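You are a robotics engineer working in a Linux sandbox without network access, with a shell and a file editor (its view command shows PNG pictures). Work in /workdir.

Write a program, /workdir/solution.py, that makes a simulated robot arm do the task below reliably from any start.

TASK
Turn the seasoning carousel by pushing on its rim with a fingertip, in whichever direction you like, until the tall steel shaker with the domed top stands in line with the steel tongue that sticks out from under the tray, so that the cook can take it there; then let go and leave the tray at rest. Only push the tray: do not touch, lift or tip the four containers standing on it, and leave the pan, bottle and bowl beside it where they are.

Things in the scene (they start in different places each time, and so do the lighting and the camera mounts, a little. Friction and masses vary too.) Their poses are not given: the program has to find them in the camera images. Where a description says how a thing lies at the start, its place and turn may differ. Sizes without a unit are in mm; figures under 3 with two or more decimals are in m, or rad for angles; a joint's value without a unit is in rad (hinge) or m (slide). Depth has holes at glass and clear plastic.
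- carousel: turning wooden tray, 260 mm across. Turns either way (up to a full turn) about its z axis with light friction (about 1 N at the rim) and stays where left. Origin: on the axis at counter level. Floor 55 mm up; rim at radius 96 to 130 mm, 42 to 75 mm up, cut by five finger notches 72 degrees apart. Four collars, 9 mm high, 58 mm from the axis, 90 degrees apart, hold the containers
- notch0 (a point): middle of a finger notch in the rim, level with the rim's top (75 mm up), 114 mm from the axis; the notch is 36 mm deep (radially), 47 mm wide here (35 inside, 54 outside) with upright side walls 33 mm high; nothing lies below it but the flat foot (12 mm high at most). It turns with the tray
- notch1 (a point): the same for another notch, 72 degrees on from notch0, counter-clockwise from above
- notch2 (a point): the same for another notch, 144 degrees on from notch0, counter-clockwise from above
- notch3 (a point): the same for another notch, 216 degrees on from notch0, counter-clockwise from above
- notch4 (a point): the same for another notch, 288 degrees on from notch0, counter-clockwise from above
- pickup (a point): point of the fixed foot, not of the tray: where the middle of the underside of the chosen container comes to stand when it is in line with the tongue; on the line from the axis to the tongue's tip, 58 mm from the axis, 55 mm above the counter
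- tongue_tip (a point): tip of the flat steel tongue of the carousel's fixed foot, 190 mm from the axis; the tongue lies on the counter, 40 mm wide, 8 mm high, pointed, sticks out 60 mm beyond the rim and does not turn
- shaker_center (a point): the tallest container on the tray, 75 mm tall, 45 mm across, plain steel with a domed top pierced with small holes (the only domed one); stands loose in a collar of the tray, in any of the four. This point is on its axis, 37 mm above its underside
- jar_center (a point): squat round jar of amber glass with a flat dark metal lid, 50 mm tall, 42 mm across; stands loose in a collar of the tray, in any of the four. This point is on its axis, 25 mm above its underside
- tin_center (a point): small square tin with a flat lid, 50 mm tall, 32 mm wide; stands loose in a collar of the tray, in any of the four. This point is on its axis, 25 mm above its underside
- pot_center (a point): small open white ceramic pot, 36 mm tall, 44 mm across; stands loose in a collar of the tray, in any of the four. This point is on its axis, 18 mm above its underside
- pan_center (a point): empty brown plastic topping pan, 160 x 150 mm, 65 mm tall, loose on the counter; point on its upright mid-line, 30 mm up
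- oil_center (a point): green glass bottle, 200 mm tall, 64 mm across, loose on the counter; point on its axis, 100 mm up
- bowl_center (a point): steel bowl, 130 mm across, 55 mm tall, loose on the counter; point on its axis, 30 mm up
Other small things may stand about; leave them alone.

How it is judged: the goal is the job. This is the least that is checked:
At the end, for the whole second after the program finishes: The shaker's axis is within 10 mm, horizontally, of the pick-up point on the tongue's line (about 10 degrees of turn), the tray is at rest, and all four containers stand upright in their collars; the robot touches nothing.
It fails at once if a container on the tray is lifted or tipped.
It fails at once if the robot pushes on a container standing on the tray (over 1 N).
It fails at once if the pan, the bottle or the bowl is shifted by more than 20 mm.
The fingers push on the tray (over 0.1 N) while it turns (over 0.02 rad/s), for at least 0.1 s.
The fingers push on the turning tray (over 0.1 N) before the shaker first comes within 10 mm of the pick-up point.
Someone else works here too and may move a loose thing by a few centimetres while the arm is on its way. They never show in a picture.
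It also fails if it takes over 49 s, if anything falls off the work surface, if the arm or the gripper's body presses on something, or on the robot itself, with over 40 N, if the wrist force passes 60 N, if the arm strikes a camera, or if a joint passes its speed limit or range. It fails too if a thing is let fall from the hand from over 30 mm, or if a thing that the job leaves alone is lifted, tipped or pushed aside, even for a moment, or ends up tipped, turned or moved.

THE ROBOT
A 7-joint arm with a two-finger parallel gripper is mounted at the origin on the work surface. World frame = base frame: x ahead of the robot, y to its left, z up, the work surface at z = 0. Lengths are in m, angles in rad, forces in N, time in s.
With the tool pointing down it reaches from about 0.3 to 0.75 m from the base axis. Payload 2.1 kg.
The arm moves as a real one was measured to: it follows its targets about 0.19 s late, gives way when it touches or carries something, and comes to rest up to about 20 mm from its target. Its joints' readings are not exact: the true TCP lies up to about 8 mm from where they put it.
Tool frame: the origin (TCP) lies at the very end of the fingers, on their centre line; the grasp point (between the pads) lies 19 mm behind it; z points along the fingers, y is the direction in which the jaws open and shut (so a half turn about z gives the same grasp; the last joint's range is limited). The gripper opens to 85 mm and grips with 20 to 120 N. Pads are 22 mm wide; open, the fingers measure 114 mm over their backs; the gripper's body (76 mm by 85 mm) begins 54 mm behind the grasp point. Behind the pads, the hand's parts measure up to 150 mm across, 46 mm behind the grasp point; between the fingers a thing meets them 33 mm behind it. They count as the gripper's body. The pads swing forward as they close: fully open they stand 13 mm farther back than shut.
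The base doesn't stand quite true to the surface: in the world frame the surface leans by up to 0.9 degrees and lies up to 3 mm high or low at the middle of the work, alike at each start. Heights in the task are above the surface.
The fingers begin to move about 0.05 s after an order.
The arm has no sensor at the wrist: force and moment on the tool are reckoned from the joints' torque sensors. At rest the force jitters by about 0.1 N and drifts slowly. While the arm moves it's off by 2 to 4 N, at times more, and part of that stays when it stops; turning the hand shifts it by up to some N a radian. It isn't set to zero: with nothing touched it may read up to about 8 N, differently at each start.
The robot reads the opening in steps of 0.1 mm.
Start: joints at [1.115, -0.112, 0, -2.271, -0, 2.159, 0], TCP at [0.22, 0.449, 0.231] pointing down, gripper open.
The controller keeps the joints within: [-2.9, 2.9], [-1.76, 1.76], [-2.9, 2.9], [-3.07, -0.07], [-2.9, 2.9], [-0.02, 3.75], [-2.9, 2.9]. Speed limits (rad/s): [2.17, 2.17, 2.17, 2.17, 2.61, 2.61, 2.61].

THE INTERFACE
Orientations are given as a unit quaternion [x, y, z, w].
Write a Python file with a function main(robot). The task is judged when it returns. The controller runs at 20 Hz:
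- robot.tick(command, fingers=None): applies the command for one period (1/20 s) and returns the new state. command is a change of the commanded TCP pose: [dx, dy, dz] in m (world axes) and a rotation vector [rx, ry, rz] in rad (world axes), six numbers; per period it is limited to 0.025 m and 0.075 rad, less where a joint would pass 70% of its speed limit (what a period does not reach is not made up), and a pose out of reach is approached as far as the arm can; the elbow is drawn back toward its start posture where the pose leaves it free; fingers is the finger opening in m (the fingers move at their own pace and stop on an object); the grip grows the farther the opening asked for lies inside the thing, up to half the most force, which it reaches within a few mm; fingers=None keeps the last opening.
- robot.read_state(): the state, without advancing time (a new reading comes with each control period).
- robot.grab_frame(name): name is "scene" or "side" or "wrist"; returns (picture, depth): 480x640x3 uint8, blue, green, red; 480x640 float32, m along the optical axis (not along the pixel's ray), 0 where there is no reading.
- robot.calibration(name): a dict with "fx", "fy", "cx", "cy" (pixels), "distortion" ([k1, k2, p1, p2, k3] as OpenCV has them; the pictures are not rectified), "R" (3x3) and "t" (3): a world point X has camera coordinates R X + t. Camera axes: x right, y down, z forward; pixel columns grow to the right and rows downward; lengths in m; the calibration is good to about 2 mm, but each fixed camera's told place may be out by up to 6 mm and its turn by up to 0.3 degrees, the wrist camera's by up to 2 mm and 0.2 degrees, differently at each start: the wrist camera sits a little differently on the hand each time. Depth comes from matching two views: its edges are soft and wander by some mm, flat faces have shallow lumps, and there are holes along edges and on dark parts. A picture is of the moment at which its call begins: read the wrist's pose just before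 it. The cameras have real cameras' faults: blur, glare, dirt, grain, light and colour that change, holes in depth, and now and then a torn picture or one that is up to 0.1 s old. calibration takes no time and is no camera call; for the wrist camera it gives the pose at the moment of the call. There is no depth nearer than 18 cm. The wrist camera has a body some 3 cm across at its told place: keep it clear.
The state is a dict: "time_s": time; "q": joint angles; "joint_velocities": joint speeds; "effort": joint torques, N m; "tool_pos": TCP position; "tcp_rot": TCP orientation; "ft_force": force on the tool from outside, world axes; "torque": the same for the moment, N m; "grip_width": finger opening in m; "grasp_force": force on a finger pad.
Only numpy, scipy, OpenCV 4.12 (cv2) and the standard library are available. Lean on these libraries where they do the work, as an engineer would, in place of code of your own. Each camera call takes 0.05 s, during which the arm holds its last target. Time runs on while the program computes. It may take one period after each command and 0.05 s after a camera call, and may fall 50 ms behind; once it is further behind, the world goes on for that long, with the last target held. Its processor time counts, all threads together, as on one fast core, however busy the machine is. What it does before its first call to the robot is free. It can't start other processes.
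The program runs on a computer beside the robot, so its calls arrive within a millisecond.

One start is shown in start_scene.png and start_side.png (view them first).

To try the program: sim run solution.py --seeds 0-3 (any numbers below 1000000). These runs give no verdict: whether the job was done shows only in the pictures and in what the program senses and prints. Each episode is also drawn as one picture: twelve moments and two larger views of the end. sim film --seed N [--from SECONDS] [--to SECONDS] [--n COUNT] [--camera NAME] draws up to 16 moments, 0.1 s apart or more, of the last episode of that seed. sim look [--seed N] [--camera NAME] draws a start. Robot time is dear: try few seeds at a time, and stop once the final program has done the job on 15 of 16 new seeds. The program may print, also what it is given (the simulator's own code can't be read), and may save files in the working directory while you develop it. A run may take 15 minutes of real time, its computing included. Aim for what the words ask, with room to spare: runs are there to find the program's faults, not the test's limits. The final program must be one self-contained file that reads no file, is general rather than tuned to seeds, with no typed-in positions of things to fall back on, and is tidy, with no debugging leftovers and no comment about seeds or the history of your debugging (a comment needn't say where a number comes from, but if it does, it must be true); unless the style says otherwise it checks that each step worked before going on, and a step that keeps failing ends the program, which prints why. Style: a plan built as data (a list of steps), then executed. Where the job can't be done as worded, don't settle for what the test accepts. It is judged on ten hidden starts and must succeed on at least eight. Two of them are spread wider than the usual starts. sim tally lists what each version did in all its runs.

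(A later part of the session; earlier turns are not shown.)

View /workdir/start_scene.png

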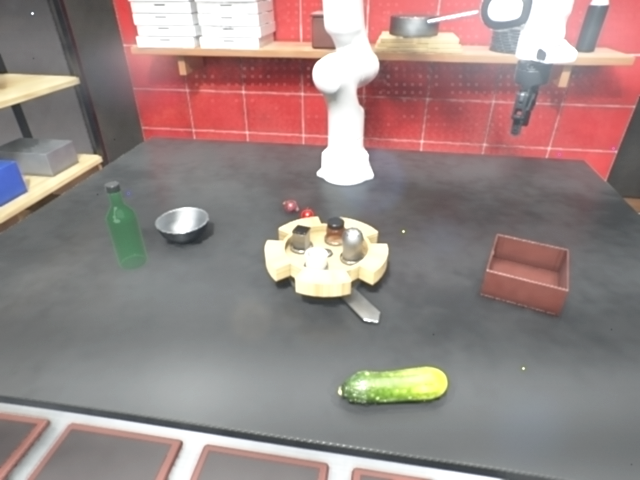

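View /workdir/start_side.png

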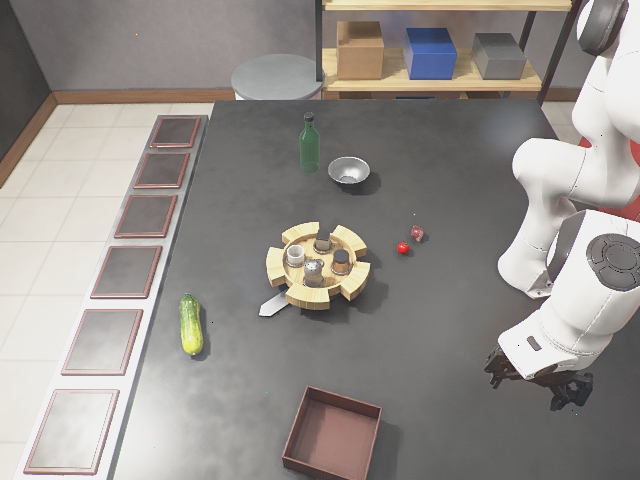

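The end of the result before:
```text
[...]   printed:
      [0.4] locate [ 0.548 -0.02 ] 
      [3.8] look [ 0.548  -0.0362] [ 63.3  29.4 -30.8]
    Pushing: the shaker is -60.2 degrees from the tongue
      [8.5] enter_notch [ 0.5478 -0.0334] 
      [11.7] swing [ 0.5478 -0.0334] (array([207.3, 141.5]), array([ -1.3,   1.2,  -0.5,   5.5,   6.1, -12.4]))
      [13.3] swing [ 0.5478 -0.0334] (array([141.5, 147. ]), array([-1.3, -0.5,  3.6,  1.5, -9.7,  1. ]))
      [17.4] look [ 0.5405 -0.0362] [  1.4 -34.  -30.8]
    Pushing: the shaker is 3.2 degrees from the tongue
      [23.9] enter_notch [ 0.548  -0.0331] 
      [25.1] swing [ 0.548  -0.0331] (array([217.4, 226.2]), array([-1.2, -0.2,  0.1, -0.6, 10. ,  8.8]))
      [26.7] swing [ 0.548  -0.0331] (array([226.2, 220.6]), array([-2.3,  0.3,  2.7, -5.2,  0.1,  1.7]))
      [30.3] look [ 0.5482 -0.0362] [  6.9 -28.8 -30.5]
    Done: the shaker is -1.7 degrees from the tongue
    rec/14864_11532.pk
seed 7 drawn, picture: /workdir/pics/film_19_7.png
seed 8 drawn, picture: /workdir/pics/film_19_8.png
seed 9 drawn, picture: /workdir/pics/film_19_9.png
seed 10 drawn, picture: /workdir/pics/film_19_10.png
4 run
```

```bash
cd /workdir; python3 - <<'E'
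import pickle,numpy as np,glob
from solution import *
np.set_printoptions(precision=1,suppress=True,linewidth=200)
for f,ax in [('14851_11529',(.5973,.1291)),('14863_11535',(.5425,.0407)),('14853_11530',(.5066,-.0803)),('14864_11532',(.5478,-.0334))]:
    L=pickle.load(open(f'rec/{f}.pk','rb'))['log']
    g=np.array([s['grasp_force'] for s,c in L]);t=np.array([s['time_s'] for s,c in L]);P=np.array([s['tool_pos'] for s,c in L]);q=np.array([s['q'] for s,c in L])
    lab,n=ndimage.label(ndimage.binary_closing(g>0,np.ones(5)))
    low=P[:,2]<.075; r=length(P[low,:2]-ax)*1000
    print(f,[(round(t[lab==i][0],1).item(),round(t[lab==i][-1],1).item(),g[lab==i].max().round(1).item()) for i in range(1,n+1)],'r',r.min().round(1),r.max().round(1),'z',(P[:,2].min()*1000).round(),(P[g>0,2].max()*1000).round(),'q7',q[:,6].min().round(2),q[:,6].max().round(2),'q4',q[:,3].min().round(2))
E
sed -i 's/^FINGER_HALF_THICKNESS = 0.0125 .*/FINGER_HALF_THICKNESS = 0.0145   # of the shut fingers, over their backs/' solution.py; cat solution.py
```

View /workdir/pics/film_19_9.png

```text
14851_11529 [(9.7, 14.8, 1.0)] r 116.3 126.4 z 47.0 58.0 q7 -1.0 1.57 q4 -2.43
14863_11535 [(10.6, 15.8, 0.8), (26.6, 27.5, 0.9)] r 113.1 129.0 z 51.0 61.0 q7 -1.45 2.02 q4 -2.64
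14853_11530 [(9.0, 14.9, 0.7)] r 115.7 122.8 z 53.0 62.0 q7 -2.27 1.06 q4 -2.74
14864_11532 [(9.4, 12.2, 1.2), (24.5, 25.6, 1.0)] r 112.5 124.3 z 51.0 59.0 q7 -1.15 1.99 q4 -2.62
"""Turn the seasoning carousel until the domed shaker is in line with the tongue.

The fixed cameras find the carousel roughly. The wrist camera then measures the axis, the
notches, the shaker and the tongue from above. The shut fingers go into one notch and push its
side wall along an arc. The result is measured again, and corrected if need be.
"""
from collections import deque, namedtuple

import cv2
import numpy as np
from scipy import ndimage, optimize, spatial
from scipy.spatial.transform import Rotation

# The carousel (m, rad); heights are above the counter.
RIM_TOP, RIM_INNER, RIM_OUTER = 0.075, 0.096, 0.130
NOTCH_PITCH = 2 * np.pi / 5
NOTCH_HALF_ANGLE = np.radians(11.5)
COLLAR_RADIUS = 0.058
SHAKER_TOP, SHAKER_RADIUS = 0.130, 0.0225
TONGUE_TIP, TONGUE_HALF_WIDTH, TONGUE_TOP, TONGUE_POINT = 0.190, 0.020, 0.008, 0.020

# The hand and its path.
FINGER_HALF_THICKNESS = 0.0145   # of the shut fingers, over their backs
PUSH_RADIUS, PUSH_HEIGHT = 0.120, 0.056
HOVER_HEIGHT, SURVEY_HEIGHT = 0.160, 0.330
CAMERA_OFFSET = 0.081            # the wrist camera sits this far along the tool's -x
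REACH = (0.32, 0.73)
WRIST_TURN = 2.5                 # largest yaw of the hand from the arm's bearing
PERIOD, LAG_PERIODS = 0.05, 6

# The job.
GOOD_ENOUGH = np.radians(2.5)
MAX_PUSHES = 3
DEADLINE = 45.0                  # s; leaves time to lift the hand clear
CORRECTION_TIME = 11.0           # s that a small push needs before the deadline

Step = namedtuple("Step", "name action args tries", defaults=((), 1))
Push = namedtuple("Push", "notch turn")
Survey = namedtuple("Survey", "axis notch shaker tongue")


class StepFailed(Exception):
    """A step did not do what it was meant to."""


def require(condition, reason):
    if not condition:
        raise StepFailed(reason)


def wrap(angle, period=2 * np.pi):
    return (angle + period / 2) % period - period / 2


def unit(angle):
    return np.stack([np.cos(angle), np.sin(angle)], axis=-1)


def bearing(xy):
    return np.arctan2(xy[..., 1], xy[..., 0])


def length(vectors):
    return np.linalg.norm(vectors, axis=-1)


# ---------------------------------------------------------------- perception

class Counter:
    """The counter's plane. Levelled coordinates are (x, y of the foot point, height)."""

    def __init__(self, points):
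        points = points[np.abs(points[:, 2]) < 0.03][::7]
        require(len(points) > 300, "too little of the counter is in view")
        design = np.c_[points[:, :2], np.ones(len(points))]
        plane = np.array([0.0, 0.0, np.median(points[:, 2])])
        for band in (0.015, 0.008, 0.005, 0.004):
            near = np.abs(design @ plane - points[:, 2]) < band
            plane = np.linalg.lstsq(design[near], points[near, 2], rcond=None)[0]
        self.slope, self.offset = plane[:2], plane[2]

    def level(self, points):
        height = points[..., 2:] - points[..., :2] @ self.slope[:, None] - self.offset
        return np.concatenate([points[..., :2] + height * self.slope, height], axis=-1)

    def to_world(self, xy, height):
        xy = xy - height * self.slope
        return np.append(xy, xy @ self.slope + self.offset + height)


class View:
    """One depth picture as levelled points, cut to a disc of the work surface."""

    def __init__(self, points, eye, centre, radius):
        points = points[length(points[:, :2] - centre) < radius]
        self.counter = Counter(points)
        self.points = self.counter.level(points)
        self.eye = self.counter.level(eye)

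    def crossing(self, points, height):
        """Where the sight lines to these points pass through the given height."""
        share = (self.eye[2] - height) / (self.eye[2] - points[:, 2:])
        return self.eye[:2] + share * (points[:, :2] - self.eye[:2])


class Cameras:
    def __init__(self, robot):
        self.robot = robot
        self.rays = {}

    def view(self, name, centre, radius):
        cal = self.robot.calibration(name)
        depth = self.robot.grab_frame(name)[1].ravel()
        if name not in self.rays:
            matrix = np.array([[cal["fx"], 0, cal["cx"]], [0, cal["fy"], cal["cy"]], [0, 0, 1]])
            pixels = np.mgrid[:640, :480].T.reshape(-1, 1, 2).astype(np.float32)
            flat = cv2.undistortPoints(pixels, matrix, np.asarray(cal["distortion"]))[:, 0]
            self.rays[name] = np.c_[flat, np.ones(len(flat))]
        rotation = np.asarray(cal["R"])
        eye = -rotation.T @ cal["t"]
        seen = depth > 0
        points = (self.rays[name][seen] * depth[seen, None]) @ rotation + eye
        return View(points, eye, centre, radius)


def find_axis(views):
    """Rough place of the axis: a ring at the rim's height with free room around it."""
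    cell, half = 0.004, 225
    points = np.vstack([view.points for view in views])
    points = points[np.abs(points[:, 2] - RIM_TOP) < 0.009]
    edges = (np.arange(-half, half + 2) - 0.5) * cell
    filled = np.histogram2d(points[:, 0], points[:, 1], (edges, edges))[0] > 0
    radius = np.hypot(*np.mgrid[-42:43, -42:43]) * cell
    ring = (radius > RIM_INNER) & (radius < RIM_OUTER)
    around = (radius > RIM_OUTER + 0.006) & (radius < RIM_OUTER + 0.035)
    kernel = ring / ring.sum() - around / around.sum()
    score = cv2.filter2D(filled.astype(np.float32), -1, kernel, borderType=cv2.BORDER_CONSTANT)
    require(score.max() > 0.3, "no carousel in the fixed cameras' pictures")
    return (np.array(np.unravel_index(score.argmax(), score.shape)) - half) * cell


def rim_samples(view, axis):
    """Where sight lines cross the rim's level near the rim, and whether they end there."""
    points = view.points
    radius = length(points[:, :2] - axis)
    on_rim = (radius > RIM_INNER) & (radius < RIM_OUTER) & (np.abs(points[:, 2] - RIM_TOP) < 0.01)
    require(on_rim.sum() > 500, "the rim is not in view")
    top = np.median(points[on_rim, 2])
    points = points[points[:, 2] < top + 0.006][::3]
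    xy = view.crossing(points, top)
    radius = length(xy - axis)
    near = (radius > RIM_INNER + 0.006) & (radius < RIM_OUTER + 0.02)
    return xy[near], points[near, 2] > top - 0.005


def fit_tray(view, axis, notch=None):
    """Fit the notched outline. Returns the axis and a notch's bearing (kept as it is if given)."""
    def inside(xy, pose):
        radius = length(xy - pose[:2])
        from_notch = np.abs(wrap(bearing(xy - pose[:2]) - pose[2], NOTCH_PITCH))
        return np.minimum(RIM_OUTER - radius, (from_notch - NOTCH_HALF_ANGLE) * radius)

    free = 3 if notch is None else 2
    xy, solid = rim_samples(view, axis)
    if notch is None:
        trials = np.linspace(0, NOTCH_PITCH, 24, endpoint=False)
        notch = max(trials, key=lambda a: np.sum((inside(xy, np.r_[axis, a]) > 0) == solid))
    pose = np.r_[axis, notch]
    for softness in (0.006, 0.002):
        def misfit(values):
            return np.tanh(inside(xy, np.r_[values, pose[free:]]) / softness) - (2 * solid - 1)
        pose[:free] = optimize.least_squares(misfit, pose[:free], x_scale="jac", max_nfev=12).x
        xy, solid = rim_samples(view, pose[:2])
    agreement = np.mean((inside(xy, pose) > 0) == solid)
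    require(agreement > 0.88, f"the tray's outline fits poorly ({agreement:.0%})")
    return pose[:2], pose[2]


def find_shaker(view, axis):
    """Bearing of the shaker, from a sphere fitted to the only top that high on the tray."""
    points = view.points
    dome = points[(length(points[:, :2] - axis) < RIM_INNER)
                  & (np.abs(points[:, 2] - SHAKER_TOP + 0.003) < 0.013)]
    require(len(dome) > 80, "the shaker's dome is not in view")
    guess = np.append(np.median(dome[:, :2], axis=0), SHAKER_TOP - SHAKER_RADIUS)
    centre = optimize.least_squares(lambda c: length(dome - c) - SHAKER_RADIUS, guess,
                                    loss="cauchy", f_scale=0.001).x
    offset = centre[:2] - axis
    require(abs(length(offset) - COLLAR_RADIUS) < 0.009, "the dome is not over a collar")
    return bearing(offset)


def tongue_distance(xy, direction):
    """Signed distance into the tongue's outline, for points given from the axis."""
    along, across = xy @ unit(direction), np.abs(xy @ unit(direction + np.pi / 2))
    slant = np.hypot(TONGUE_POINT, TONGUE_HALF_WIDTH)
    into_point = ((TONGUE_TIP - along) * TONGUE_HALF_WIDTH - across * TONGUE_POINT) / slant
    return np.minimum(np.minimum(TONGUE_HALF_WIDTH - across, into_point), along)


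def low_ring(view, axis):
    """The low points just outside the rim, given from the axis.

    Sight lines that graze the rim are left out: its soft depth edge would look like a ridge.
    So would the foot of a taller thing, so heights well above the tongue's count as nothing.
    """
    radius = length(view.points[:, :2] - axis)
    points = view.points[(radius > RIM_OUTER - 0.005) & (radius < TONGUE_TIP + 0.01)
                         & (np.abs(view.points[:, 2]) < 0.04)]
    points = points[length(view.crossing(points, RIM_TOP) - axis) > RIM_OUTER + 0.007]
    heights = np.interp(points[:, 2], [-0.008, 0.011, 0.015], [-0.008, 0.011, 0])
    return np.c_[points[:, :2] - axis, heights]


def tongue_ridge(points, directions, least_points):
    """For each direction, how far a tongue lying there stands above the lower of its flanks."""
    ridge = np.zeros(len(directions))
    bearings = bearing(points)
    for i, direction in enumerate(directions):
        side = wrap(bearings - direction)
        near, side = points[np.abs(side) < 0.4], side[np.abs(side) < 0.4]
        depth = tongue_distance(near[:, :2], direction)
        flank = (depth < -0.005) & (depth > -0.03)
        parts = [near[part, 2] for part in (depth > 0.002, flank & (side > 0), flank & (side < 0))]
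        if min(map(len, parts)) > least_points:
            top, left, right = map(np.mean, parts)
            ridge[i] = top - max(left, right)
    return ridge


def guess_tongue(views, axis):
    """Likeliest direction of the tongue in the fixed cameras' coarse depth."""
    directions = np.radians(np.arange(0, 360, 3))
    ridge = sum(tongue_ridge(low_ring(view, axis), directions, 25) for view in views)
    return directions[ndimage.gaussian_filter1d(ridge, 1, mode="wrap").argmax()]


def find_tongue(view, axis):
    """Bearing of the tongue, from its outline in the wrist camera's depth; None if unseen."""
    points = low_ring(view, axis)
    directions = np.radians(np.arange(0, 360, 3))
    ridge = tongue_ridge(points[::2], directions, 70)
    if ridge.max() < 0.5 * TONGUE_TOP:
        return None
    direction = directions[ridge.argmax()]
    points = points[np.abs(wrap(bearing(points) - direction)) < 0.3]

    def misfit(values):
        raised = 0.5 + 0.5 * np.tanh(tongue_distance(points[:, :2], values[0]) / 0.003)
        return values[1] + values[2] * raised - points[:, 2]
    fit = optimize.least_squares(misfit, [direction, 0, TONGUE_TOP], x_scale="jac",
                                 loss="soft_l1", f_scale=0.002)
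    return fit.x[0] if abs(fit.x[2] - TONGUE_TOP) < 0.5 * TONGUE_TOP else None


def measure(view, axis):
    axis, notch = fit_tray(view, axis)
    return Survey(axis, notch, find_shaker(view, axis), find_tongue(view, axis))


# ---------------------------------------------------------------- motion

def pointing_down(yaw):
    return Rotation.from_euler("xz", [np.pi, yaw])


def ease(duration):
    """Shares of a move, one per period, that start and end at rest."""
    count = max(int(np.ceil(duration / PERIOD)), 4)
    return 0.5 - 0.5 * np.cos(np.pi * np.arange(1, count + 1) / count)


class Arm:
    """Follows poses (x, y, z, yaw) with the shut fingers pointing down.

    The arm sags and sticks, so its error from the pose asked for one lag ago is integrated.
    """
    GAIN = 0.09
    MAX_TRIM = np.array([0.03] * 3 + [0.12] * 3)
    SETTLE_PERIODS = 26

    def __init__(self, robot):
        self.robot = robot
        self.state = robot.read_state()
        tool_x = Rotation.from_quat(self.state["tcp_rot"]).apply([1, 0, 0])
        self.goal = np.append(self.state["tool_pos"], bearing(tool_x))
        self.asked = deque([self.goal] * LAG_PERIODS, maxlen=LAG_PERIODS)
        self.trim = np.zeros(6)

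    def error(self, pose):
        turn = pointing_down(pose[3]) * Rotation.from_quat(self.state["tcp_rot"]).inv()
        return np.r_[pose[:3] - self.state["tool_pos"], turn.as_rotvec()]

    def tick(self, pose):
        trim = self.trim + self.GAIN * self.error((2 * self.asked[1] + self.asked[0]) / 3)
        trim = np.clip(trim, -self.MAX_TRIM, self.MAX_TRIM)
        step = pose - self.goal
        self.state = self.robot.tick(np.r_[step[:3], 0, 0, step[3]] + trim - self.trim, 0.0)
        self.goal, self.trim = pose, trim
        self.asked.append(pose)

    def follow(self, path, tolerance, force_limit=25.0, deadline=DEADLINE):
        """Run along the path and settle at its end; stop if something resists.

        Returns the number of periods in which a fingertip pressed on something.
        """
        free_force = np.array(self.state["ft_force"])
        touches = 0
        for count, pose in enumerate(path + path[-1:] * self.SETTLE_PERIODS):
            require(self.state["time_s"] < deadline, "time is up")
            self.tick(pose)
            load = length(self.state["ft_force"] - free_force)
            require(load < force_limit, f"the hand met {load:.0f} N")
            touches += self.state["grasp_force"] > 0.1
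            miss = length(self.error(pose)[:3])
            if count >= len(path) + LAG_PERIODS and miss < tolerance:
                break
        require(miss < tolerance + 0.004, f"the hand stopped {miss * 1000:.0f} mm off its target")
        return touches

    def move(self, pose, speed=0.25, tolerance=0.003, **limits):
        start, change = self.goal, pose - self.goal
        duration = max(length(change[:3]) / speed, abs(change[3]) / 0.85)
        self.follow([start + share * change for share in ease(duration)], tolerance, **limits)

    def hold(self, periods):
        for _ in range(periods):
            self.state = self.robot.tick(np.zeros(6))


# ---------------------------------------------------------------- the job

def choose_push(survey, tall_things):
    """The notch and the turn that keep the hand well in reach and clear of everything.

    Going the long way round, or only half the way, are dearer choices for a cramped scene.
    """
    short = wrap(survey.tongue - survey.shaker)
    near_side = bearing(survey.axis) + np.pi
    obstacles = spatial.cKDTree(tall_things)
    options = []
    for turn, surcharge in ((short, 0), (short - np.sign(short) * 2 * np.pi, 0), (short / 2, 6)):
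        for notch in survey.notch + NOTCH_PITCH * np.arange(5):
            notch = near_side + wrap(notch + turn / 2 - near_side) - turn / 2
            angles = notch + np.linspace(0, turn, 25)
            tips = survey.axis + PUSH_RADIUS * unit(angles)
            reach = length(tips)
            wrist = np.abs(angles - np.pi - bearing(tips)).max()
            from_shaker = abs(wrap(notch - survey.shaker))
            # The camera sticks out farthest; the tenth nearest point ignores stray readings.
            room = obstacles.query(tips + CAMERA_OFFSET * unit(angles), k=[10])[0].min()
            if (REACH[0] < reach.min() and reach.max() < REACH[1] and wrist < WRIST_TURN
                    and from_shaker > np.radians(30) and room > 0.08):
                cost = (surcharge + abs(turn) + 5 * np.abs(reach - 0.5).max() + 0.2 * wrist
                        + 4 * max(np.radians(55) - from_shaker, 0) + 20 * max(0.14 - room, 0))
                options.append((cost, Push(notch, turn)))
    require(options, "no notch can be pushed safely")
    return min(options)[1]


class Job:
    """What is known of the scene, the actions on it, and the plans made of those actions."""

    def __init__(self, robot):
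        self.robot = robot
        self.arm = Arm(robot)
        self.cameras = Cameras(robot)
        self.counter = self.axis = self.tongue = self.tall_things = self.survey = None
        self.shift = np.zeros(3)

    def misalignment(self):
        return wrap(self.survey.tongue - self.survey.shaker)

    def pose(self, xy, height, yaw):
        return np.append(self.counter.to_world(xy, height) + self.shift, yaw)

    def rim_pose(self, angle, height):
        """Fingertips over the rim, flat to the notch's walls, the camera on the outside."""
        return self.pose(self.axis + PUSH_RADIUS * unit(angle), height, angle - np.pi)

    def wrist_view(self):
        """A wrist picture, and the shift from places in it to the arm's own coordinates.

        The joints' readings are a little off, so what counts is where things lie from the
        fingertips, as the same picture's counter gives it.
        """
        tip = np.array(self.robot.read_state()["tool_pos"])
        view = self.cameras.view("wrist", self.axis, 0.32)
        seen = view.counter.level(tip)
        return view, tip - self.counter.to_world(seen[:2], seen[2])

    def locate(self):
        """Find the carousel, its tongue and tall things beside it with the fixed cameras."""
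        middle = np.array([np.mean(REACH), 0.0])
        views = [self.cameras.view(name, middle, 0.55) for name in ("scene", "side") * 2]
        self.axis, self.counter = find_axis(views), views[0].counter
        self.tongue = guess_tongue(views, self.axis)
        points = np.vstack([view.points for view in views])
        radius = length(points[:, :2] - self.axis)
        tall = ((points[:, 2] > 0.12) & (points[:, 2] < 0.21)
                & (radius > RIM_OUTER + 0.02) & (radius < 0.35))
        self.tall_things = points[tall, :2]

    def look(self):
        """Measure from above, with the tongue across the picture where no finger hides it."""
        expected, ahead = self.tongue, bearing(self.axis)
        yaws = ahead + wrap(expected + np.array([0.5, -0.5]) * np.pi - ahead)
        yaw = min(yaws[np.abs(yaws - ahead) < WRIST_TURN], key=lambda y: abs(y - self.arm.goal[3]))
        xy = self.axis + 0.06 * unit(expected) + 0.005 * unit(yaw)
        xy *= min(1.0, (REACH[1] - 0.04) / length(xy))
        self.arm.move(self.pose(xy, SURVEY_HEIGHT, yaw), tolerance=0.008)
        self.arm.hold(4)
        first = measure(self.wrist_view()[0], self.axis)
        view, shift = self.wrist_view()
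        second = measure(view, self.axis)
        self.axis, self.shift = second.axis, shift
        if second.tongue is None:
            self.tongue += 2 * np.pi / 3
            raise StepFailed("the tongue is not on this side")
        self.tongue = second.tongue
        require(abs(wrap(self.tongue - expected)) < np.radians(30), "the tongue is seen askew")
        require(first.tongue is not None, "the tongue shows in only one of two pictures")
        changes = [wrap(first.shaker - second.shaker), wrap(first.tongue - second.tongue),
                   wrap(first.notch - second.notch, NOTCH_PITCH)]
        require(np.abs(changes).max() < GOOD_ENOUGH, "the tray moves, or the pictures disagree")
        self.survey = second

    def enter_notch(self, notch):
        """Hover over the notch, take aim again from close by, and lower the fingertips."""
        self.rise()
        self.arm.move(self.rim_pose(notch, HOVER_HEIGHT), tolerance=0.005)
        self.arm.hold(3)
        view, shift = self.wrist_view()
        axis = fit_tray(view, self.axis, notch)[0]
        require(length(axis - self.survey.axis) < 0.025, "the notch is not where it was seen")
        require(self.arm.state["grip_width"] < 0.002, "the fingers are not shut")
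        self.axis, self.shift = axis, shift
        self.arm.move(self.rim_pose(notch, RIM_TOP + 0.015), speed=0.08, tolerance=0.002)
        self.arm.move(self.rim_pose(notch, PUSH_HEIGHT), speed=0.05, force_limit=10.0)

    def swing(self, start, end, tolerance):
        duration = 0.5 + abs(end - start) / 0.5
        return self.arm.follow([self.rim_pose(start + share * (end - start), PUSH_HEIGHT)
                                for share in ease(duration)], tolerance)

    def push(self, start, end):
        require(self.swing(start, end, 0.002) > 0, "the fingertips never met the tray")

    def rise(self):
        """Go straight up to the hovering height, if below it."""
        pose = self.arm.goal.copy()
        height = self.pose(pose[:2], HOVER_HEIGHT, pose[3])[2]
        if pose[2] < height - 0.02:
            pose[2] = height
            self.arm.move(pose, speed=0.1, tolerance=0.01, force_limit=np.inf, deadline=np.inf)

    def opening_plan(self):
        return [Step("find the carousel", self.locate, tries=3),
                Step("measure the carousel", self.look, tries=5)]

    def push_plan(self):
        notch, turn = choose_push(self.survey, self.tall_things)
        play = NOTCH_HALF_ANGLE - FINGER_HALF_THICKNESS / PUSH_RADIUS
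        centred = notch + turn
        pushed = centred + np.sign(turn) * play
        return [Step("put the fingertips in a notch", self.enter_notch, (notch,), tries=2),
                Step("push the tray round", self.push, (notch, pushed)),
                Step("back off the notch's wall", self.swing, (pushed, centred, 0.004))]

    def check_plan(self):
        return [Step("lift out of the notch", self.rise),
                Step("measure the result", self.look, tries=4)]


def execute(plan):
    """Run the steps in order; a step that fails all its tries fails the plan."""
    for step in plan:
        for attempt in range(1, step.tries + 1):
            try:
                step.action(*step.args)
                break
            except StepFailed as failure:
                print(f"{step.name}, try {attempt} of {step.tries}: {failure}")
        else:
            raise StepFailed(f"could not {step.name}")


def main(robot):
    job = Job(robot)
    try:
        execute(job.opening_plan())
        for pushes in range(MAX_PUSHES + 1):
            status = f"the shaker is {np.degrees(job.misalignment()):.1f} degrees from the tongue"
            if abs(job.misalignment()) < GOOD_ENOUGH:
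                print(f"Done: {status}")
                return
            require(pushes < MAX_PUSHES, f"{status} after {pushes} pushes")
            require(robot.read_state()["time_s"] < DEADLINE - CORRECTION_TIME,
                    f"{status} and there is no time for another push")
            plan = job.push_plan()
            print(f"Pushing: {status}")
            try:
                execute(plan)
            except StepFailed as failure:
                print(f"Push broken off: {failure}")
            execute(job.check_plan())
    except StepFailed as failure:
        print(f"Stopped: {failure}")
```

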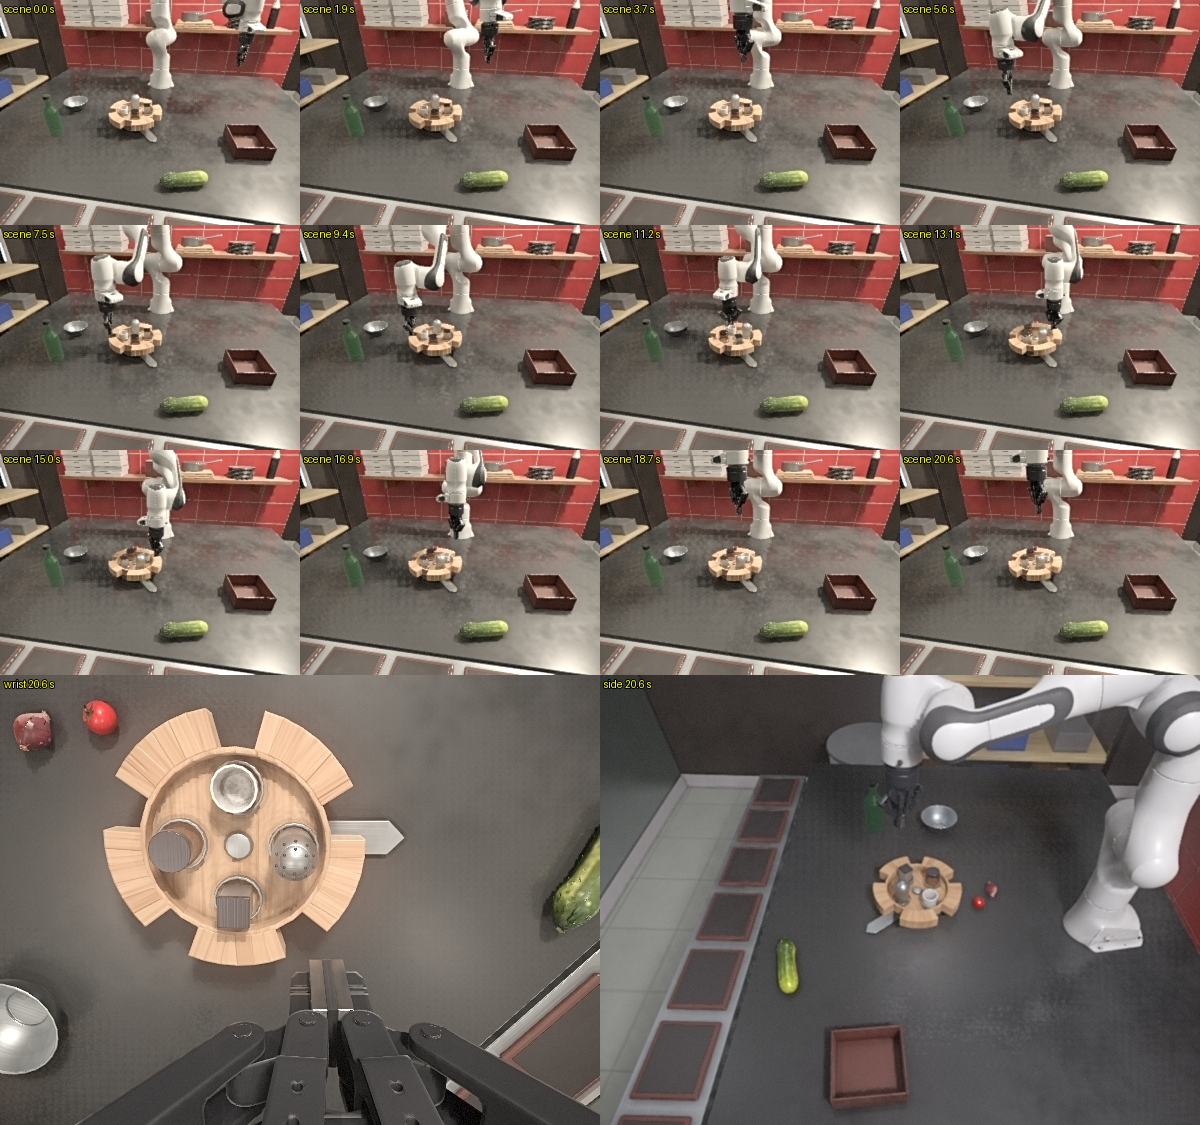

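```bash
cd /workdir; sed -i 's/stands above the lower of its flanks/stands above the higher of its flanks/' solution.py; sim run solution.py --seeds 100-107
```

```text
seed 100: ran (32.97 s, 1.02 s of it while the program computed)
  peaks (forces smoothed over 0.04 s; joint_speed as a share of its limit): {'wrist_N': 2.1, 'joint_speed': 0.68}
  printed:
    Pushing: the shaker is -62.0 degrees from the tongue
    Pushing: the shaker is 2.5 degrees from the tongue
    Done: the shaker is -1.0 degrees from the tongue
seed 101: ran (18.86 s, 0.66 s of it while the program computed)
  peaks (forces smoothed over 0.04 s; joint_speed as a share of its limit): {'wrist_N': 1.82, 'joint_speed': 0.5}
  printed:
    Pushing: the shaker is 53.9 degrees from the tongue
    Done: the shaker is -0.9 degrees from the tongue
seed 102: ran (32.42 s, 1.07 s of it while the program computed)
  peaks (forces smoothed over 0.04 s; joint_speed as a share of its limit): {'wrist_N': 2.25, 'joint_speed': 0.46}
  printed:
    Pushing: the shaker is -138.5 degrees from the tongue
    Pushing: the shaker is 2.5 degrees from the tongue
    Done: the shaker is -0.7 degrees from the tongue
seed 103: ran (22.07 s, 0.72 s of it while the program computed)
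  peaks (forces smoothed over 0.04 s; joint_speed as a share of its limit): {'wrist_N': 2.03, 'joint_speed': 0.53}
  printed:
    Pushing: the shaker is -141.5 degrees from the tongue
    Done: the shaker is 2.1 degrees from the tongue
seed 104: ran (21.38 s, 0.73 s of it while the program computed)
  peaks (forces smoothed over 0.04 s; joint_speed as a share of its limit): {'wrist_N': 2.24, 'joint_speed': 0.57}
  printed:
    Pushing: the shaker is 139.7 degrees from the tongue
    Done: the shaker is 1.2 degrees from the tongue
seed 105: ran (20.66 s, 0.71 s of it while the program computed)
  peaks (forces smoothed over 0.04 s; joint_speed as a share of its limit): {'wrist_N': 2.3, 'joint_speed': 0.57}
  printed:
    Pushing: the shaker is 134.7 degrees from the tongue
    Done: the shaker is 0.0 degrees from the tongue
seed 106: ran (22.16 s, 0.61 s of it while the program computed)
  peaks (forces smoothed over 0.04 s; joint_speed as a share of its limit): {'wrist_N': 1.73, 'joint_speed': 0.54}
  printed:
    Pushing: the shaker is 118.1 degrees from the tongue
    Done: the shaker is -1.4 degrees from the tongue
seed 107: ran (18.98 s, 0.63 s of it while the program computed)
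  peaks (forces smoothed over 0.04 s; joint_speed as a share of its limit): {'wrist_N': 2.22, 'joint_speed': 0.64}
  printed:
    Pushing: the shaker is 47.7 degrees from the tongue
    Done: the shaker is 1.6 degrees from the tongue
seed 100 drawn, picture: /workdir/pics/film_27_100.png
seed 101 drawn, picture: /workdir/pics/film_27_101.png
seed 102 drawn, picture: /workdir/pics/film_27_102.png
seed 103 drawn, picture: /workdir/pics/film_27_103.png
seed 104 drawn, picture: /workdir/pics/film_27_104.png
seed 105 drawn, picture: /workdir/pics/film_27_105.png
seed 106 drawn, picture: /workdir/pics/film_27_106.png
seed 107 drawn, picture: /workdir/pics/film_27_107.png
8 run
```

```bash
cd /workdir; sim run solution.py --seeds 108-115 | grep -v drawn; python3 - <<'E'
import cv2,glob,numpy as np
T=[]
for s in range(100,116):
    im=cv2.imread(glob.glob(f'pics/film_*_{s}.png')[0])[675:1025,60:540].copy(); cv2.putText(im,str(s),(5,25),0,.8,(0,255,255),2); T.append(im)
cv2.imwrite('m.png',np.vstack([np.hstack(T[i:i+4]) for i in range(0,16,4)]))
E
sim tally
```

View /workdir/m.png

```text
seed 108: ran (18.34 s, 0.74 s of it while the program computed)
  peaks (forces smoothed over 0.04 s; joint_speed as a share of its limit): {'wrist_N': 1.92, 'joint_speed': 0.54}
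  printed:
    Pushing: the shaker is 31.5 degrees from the tongue
    Done: the shaker is -2.0 degrees from the tongue
seed 109: ran (16.79 s, 0.74 s of it while the program computed)
  peaks (forces smoothed over 0.04 s; joint_speed as a share of its limit): {'wrist_N': 2.29, 'joint_speed': 0.48}
  printed:
    Pushing: the shaker is -45.3 degrees from the tongue
    Done: the shaker is 0.4 degrees from the tongue
seed 110: ran (20.04 s, 0.74 s of it while the program computed)
  peaks (forces smoothed over 0.04 s; joint_speed as a share of its limit): {'wrist_N': 2.15, 'joint_speed': 0.56}
  printed:
    Pushing: the shaker is -54.3 degrees from the tongue
    Done: the shaker is 0.8 degrees from the tongue
seed 111: ran (20.77 s, 0.77 s of it while the program computed)
  peaks (forces smoothed over 0.04 s; joint_speed as a share of its limit): {'wrist_N': 2.11, 'joint_speed': 0.59}
  printed:
    Pushing: the shaker is 122.7 degrees from the tongue
    Done: the shaker is -0.6 degrees from the tongue
seed 112: ran (20.32 s, 0.67 s of it while the program computed)
  peaks (forces smoothed over 0.04 s; joint_speed as a share of its limit): {'wrist_N': 2.11, 'joint_speed': 0.62}
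  printed:
    Pushing: the shaker is 55.6 degrees from the tongue
    Done: the shaker is -1.0 degrees from the tongue
seed 113: ran (17.8 s, 0.65 s of it while the program computed)
  peaks (forces smoothed over 0.04 s; joint_speed as a share of its limit): {'wrist_N': 2.07, 'joint_speed': 0.66}
  printed:
    Pushing: the shaker is 30.8 degrees from the tongue
    Done: the shaker is -0.2 degrees from the tongue
seed 114: ran (17.53 s, 0.68 s of it while the program computed)
  peaks (forces smoothed over 0.04 s; joint_speed as a share of its limit): {'wrist_N': 2.07, 'joint_speed': 0.55}
  printed:
    Pushing: the shaker is -28.3 degrees from the tongue
    Done: the shaker is 0.7 degrees from the tongue
seed 115: ran (22.76 s, 0.66 s of it while the program computed)
  peaks (forces smoothed over 0.04 s; joint_speed as a share of its limit): {'wrist_N': 2.07, 'joint_speed': 0.58}
  printed:
    Pushing: the shaker is 139.6 degrees from the tongue
    Done: the shaker is 1.4 degrees from the tongue
8 run
version 1, probe.py: 1 runs, on seeds 0; peak wrist force 1 N, highest fall 0 mm, largest shift of a thing to be left alone 0 mm
version 2, probe2.py: 8 runs, on seeds 1-8; peak wrist force 0 N, highest fall 0 mm, largest shift of a thing to be left alone 0 mm
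version 3, dev.py: 2 runs, on seeds 1-2; peak wrist force 2 N, highest fall 0 mm, largest shift of a thing to be left alone 0 mm
version 4, dev.py: 4 runs, on seeds 3-6; peak wrist force 2 N, highest fall 0 mm, largest shift of a thing to be left alone 0 mm
version 5, dev.py: 4 runs, on seeds 7-10; peak wrist force 2 N, highest fall 0 mm, largest shift of a thing to be left alone 0 mm
version 6, solution.py as it stands: 16 runs, on seeds 100-115; peak wrist force 2 N, highest fall 0 mm, largest shift of a thing to be left alone 0 mm
```

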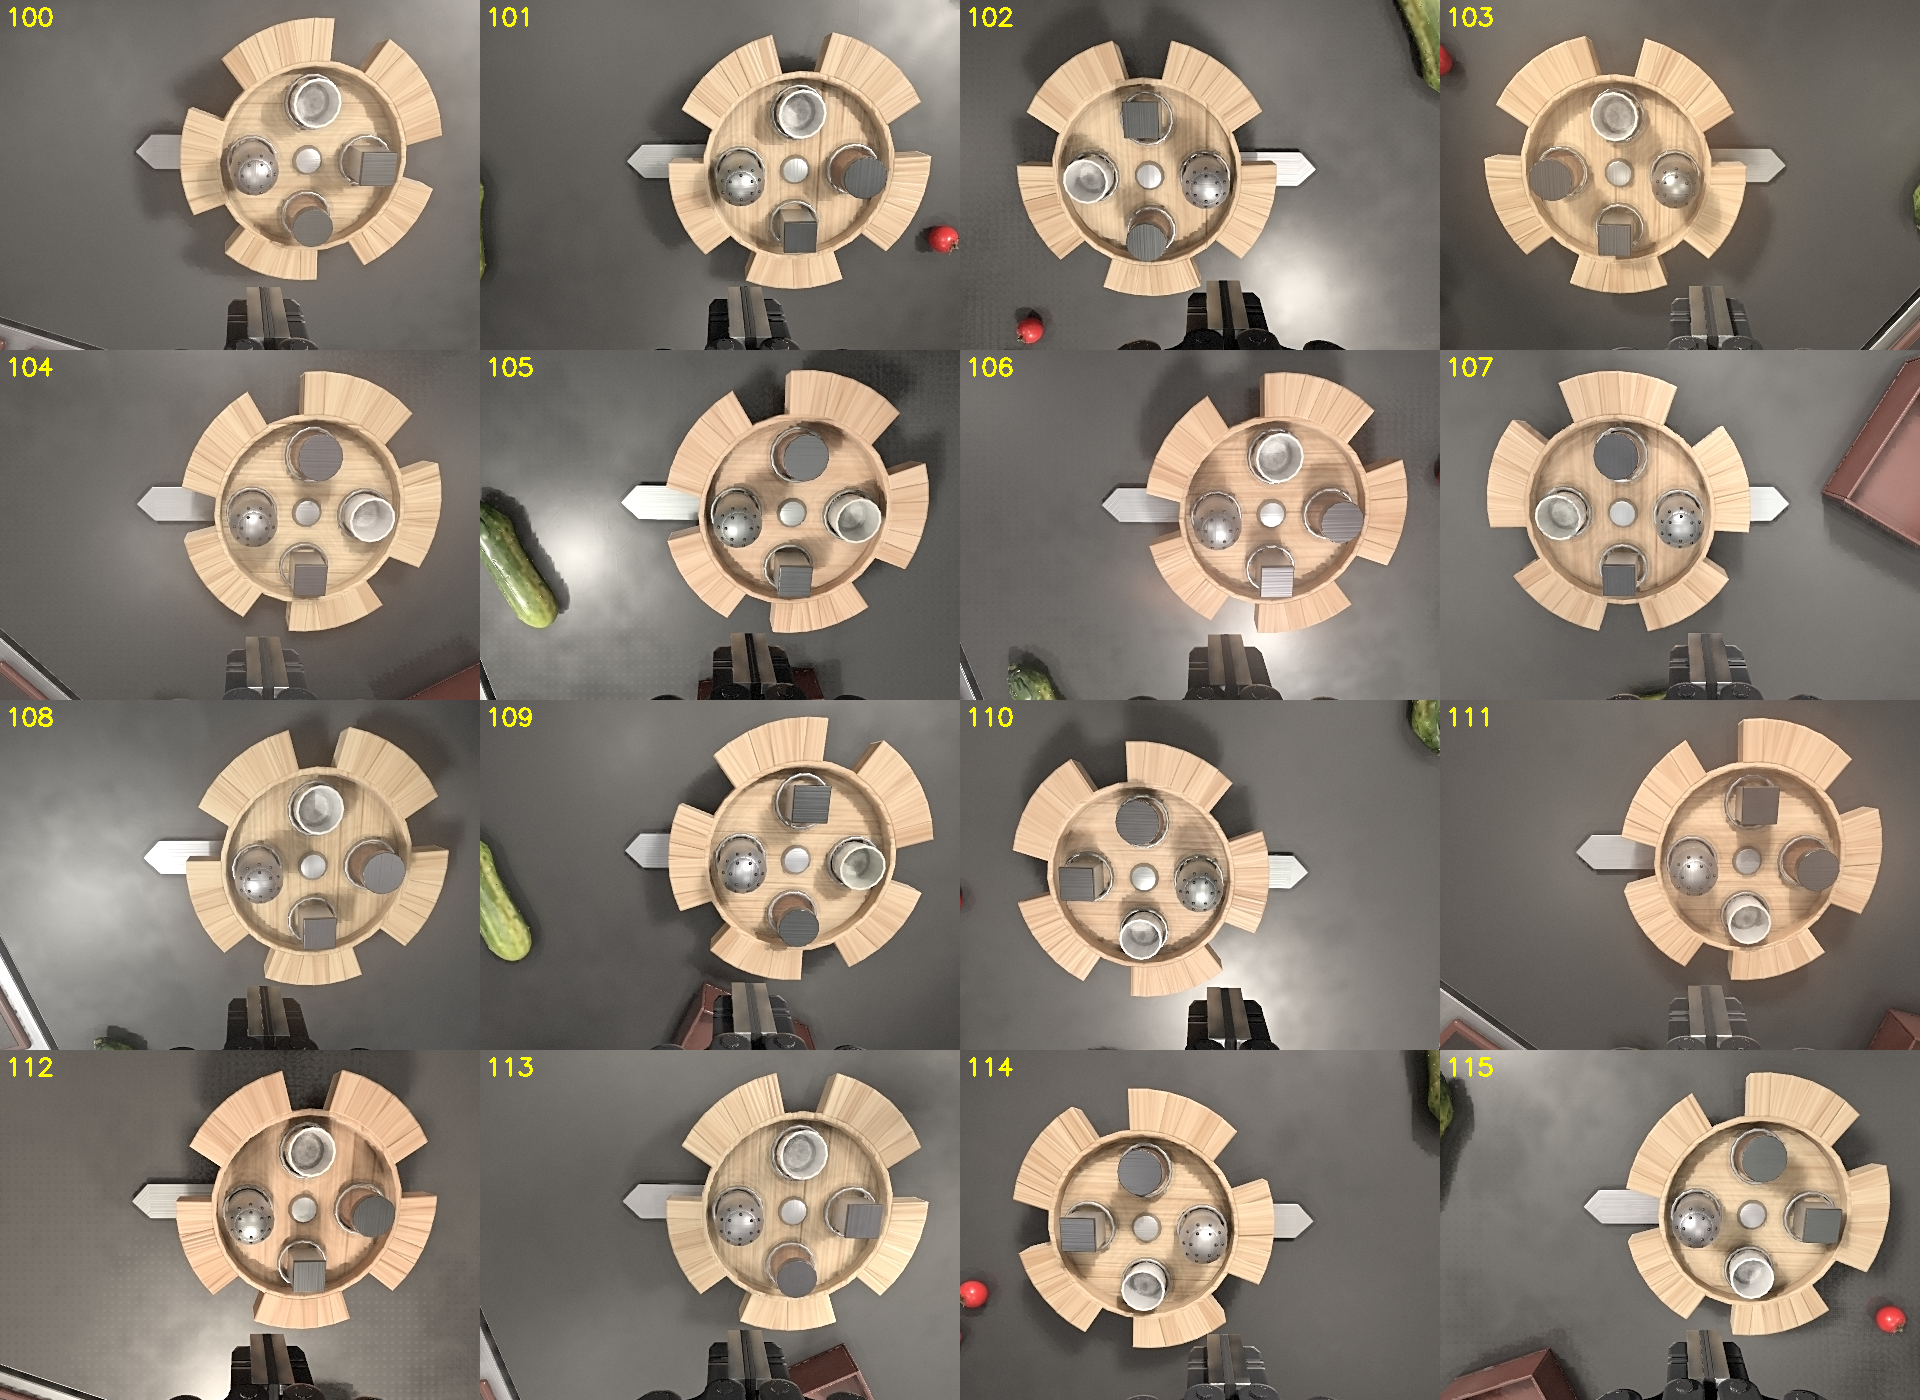

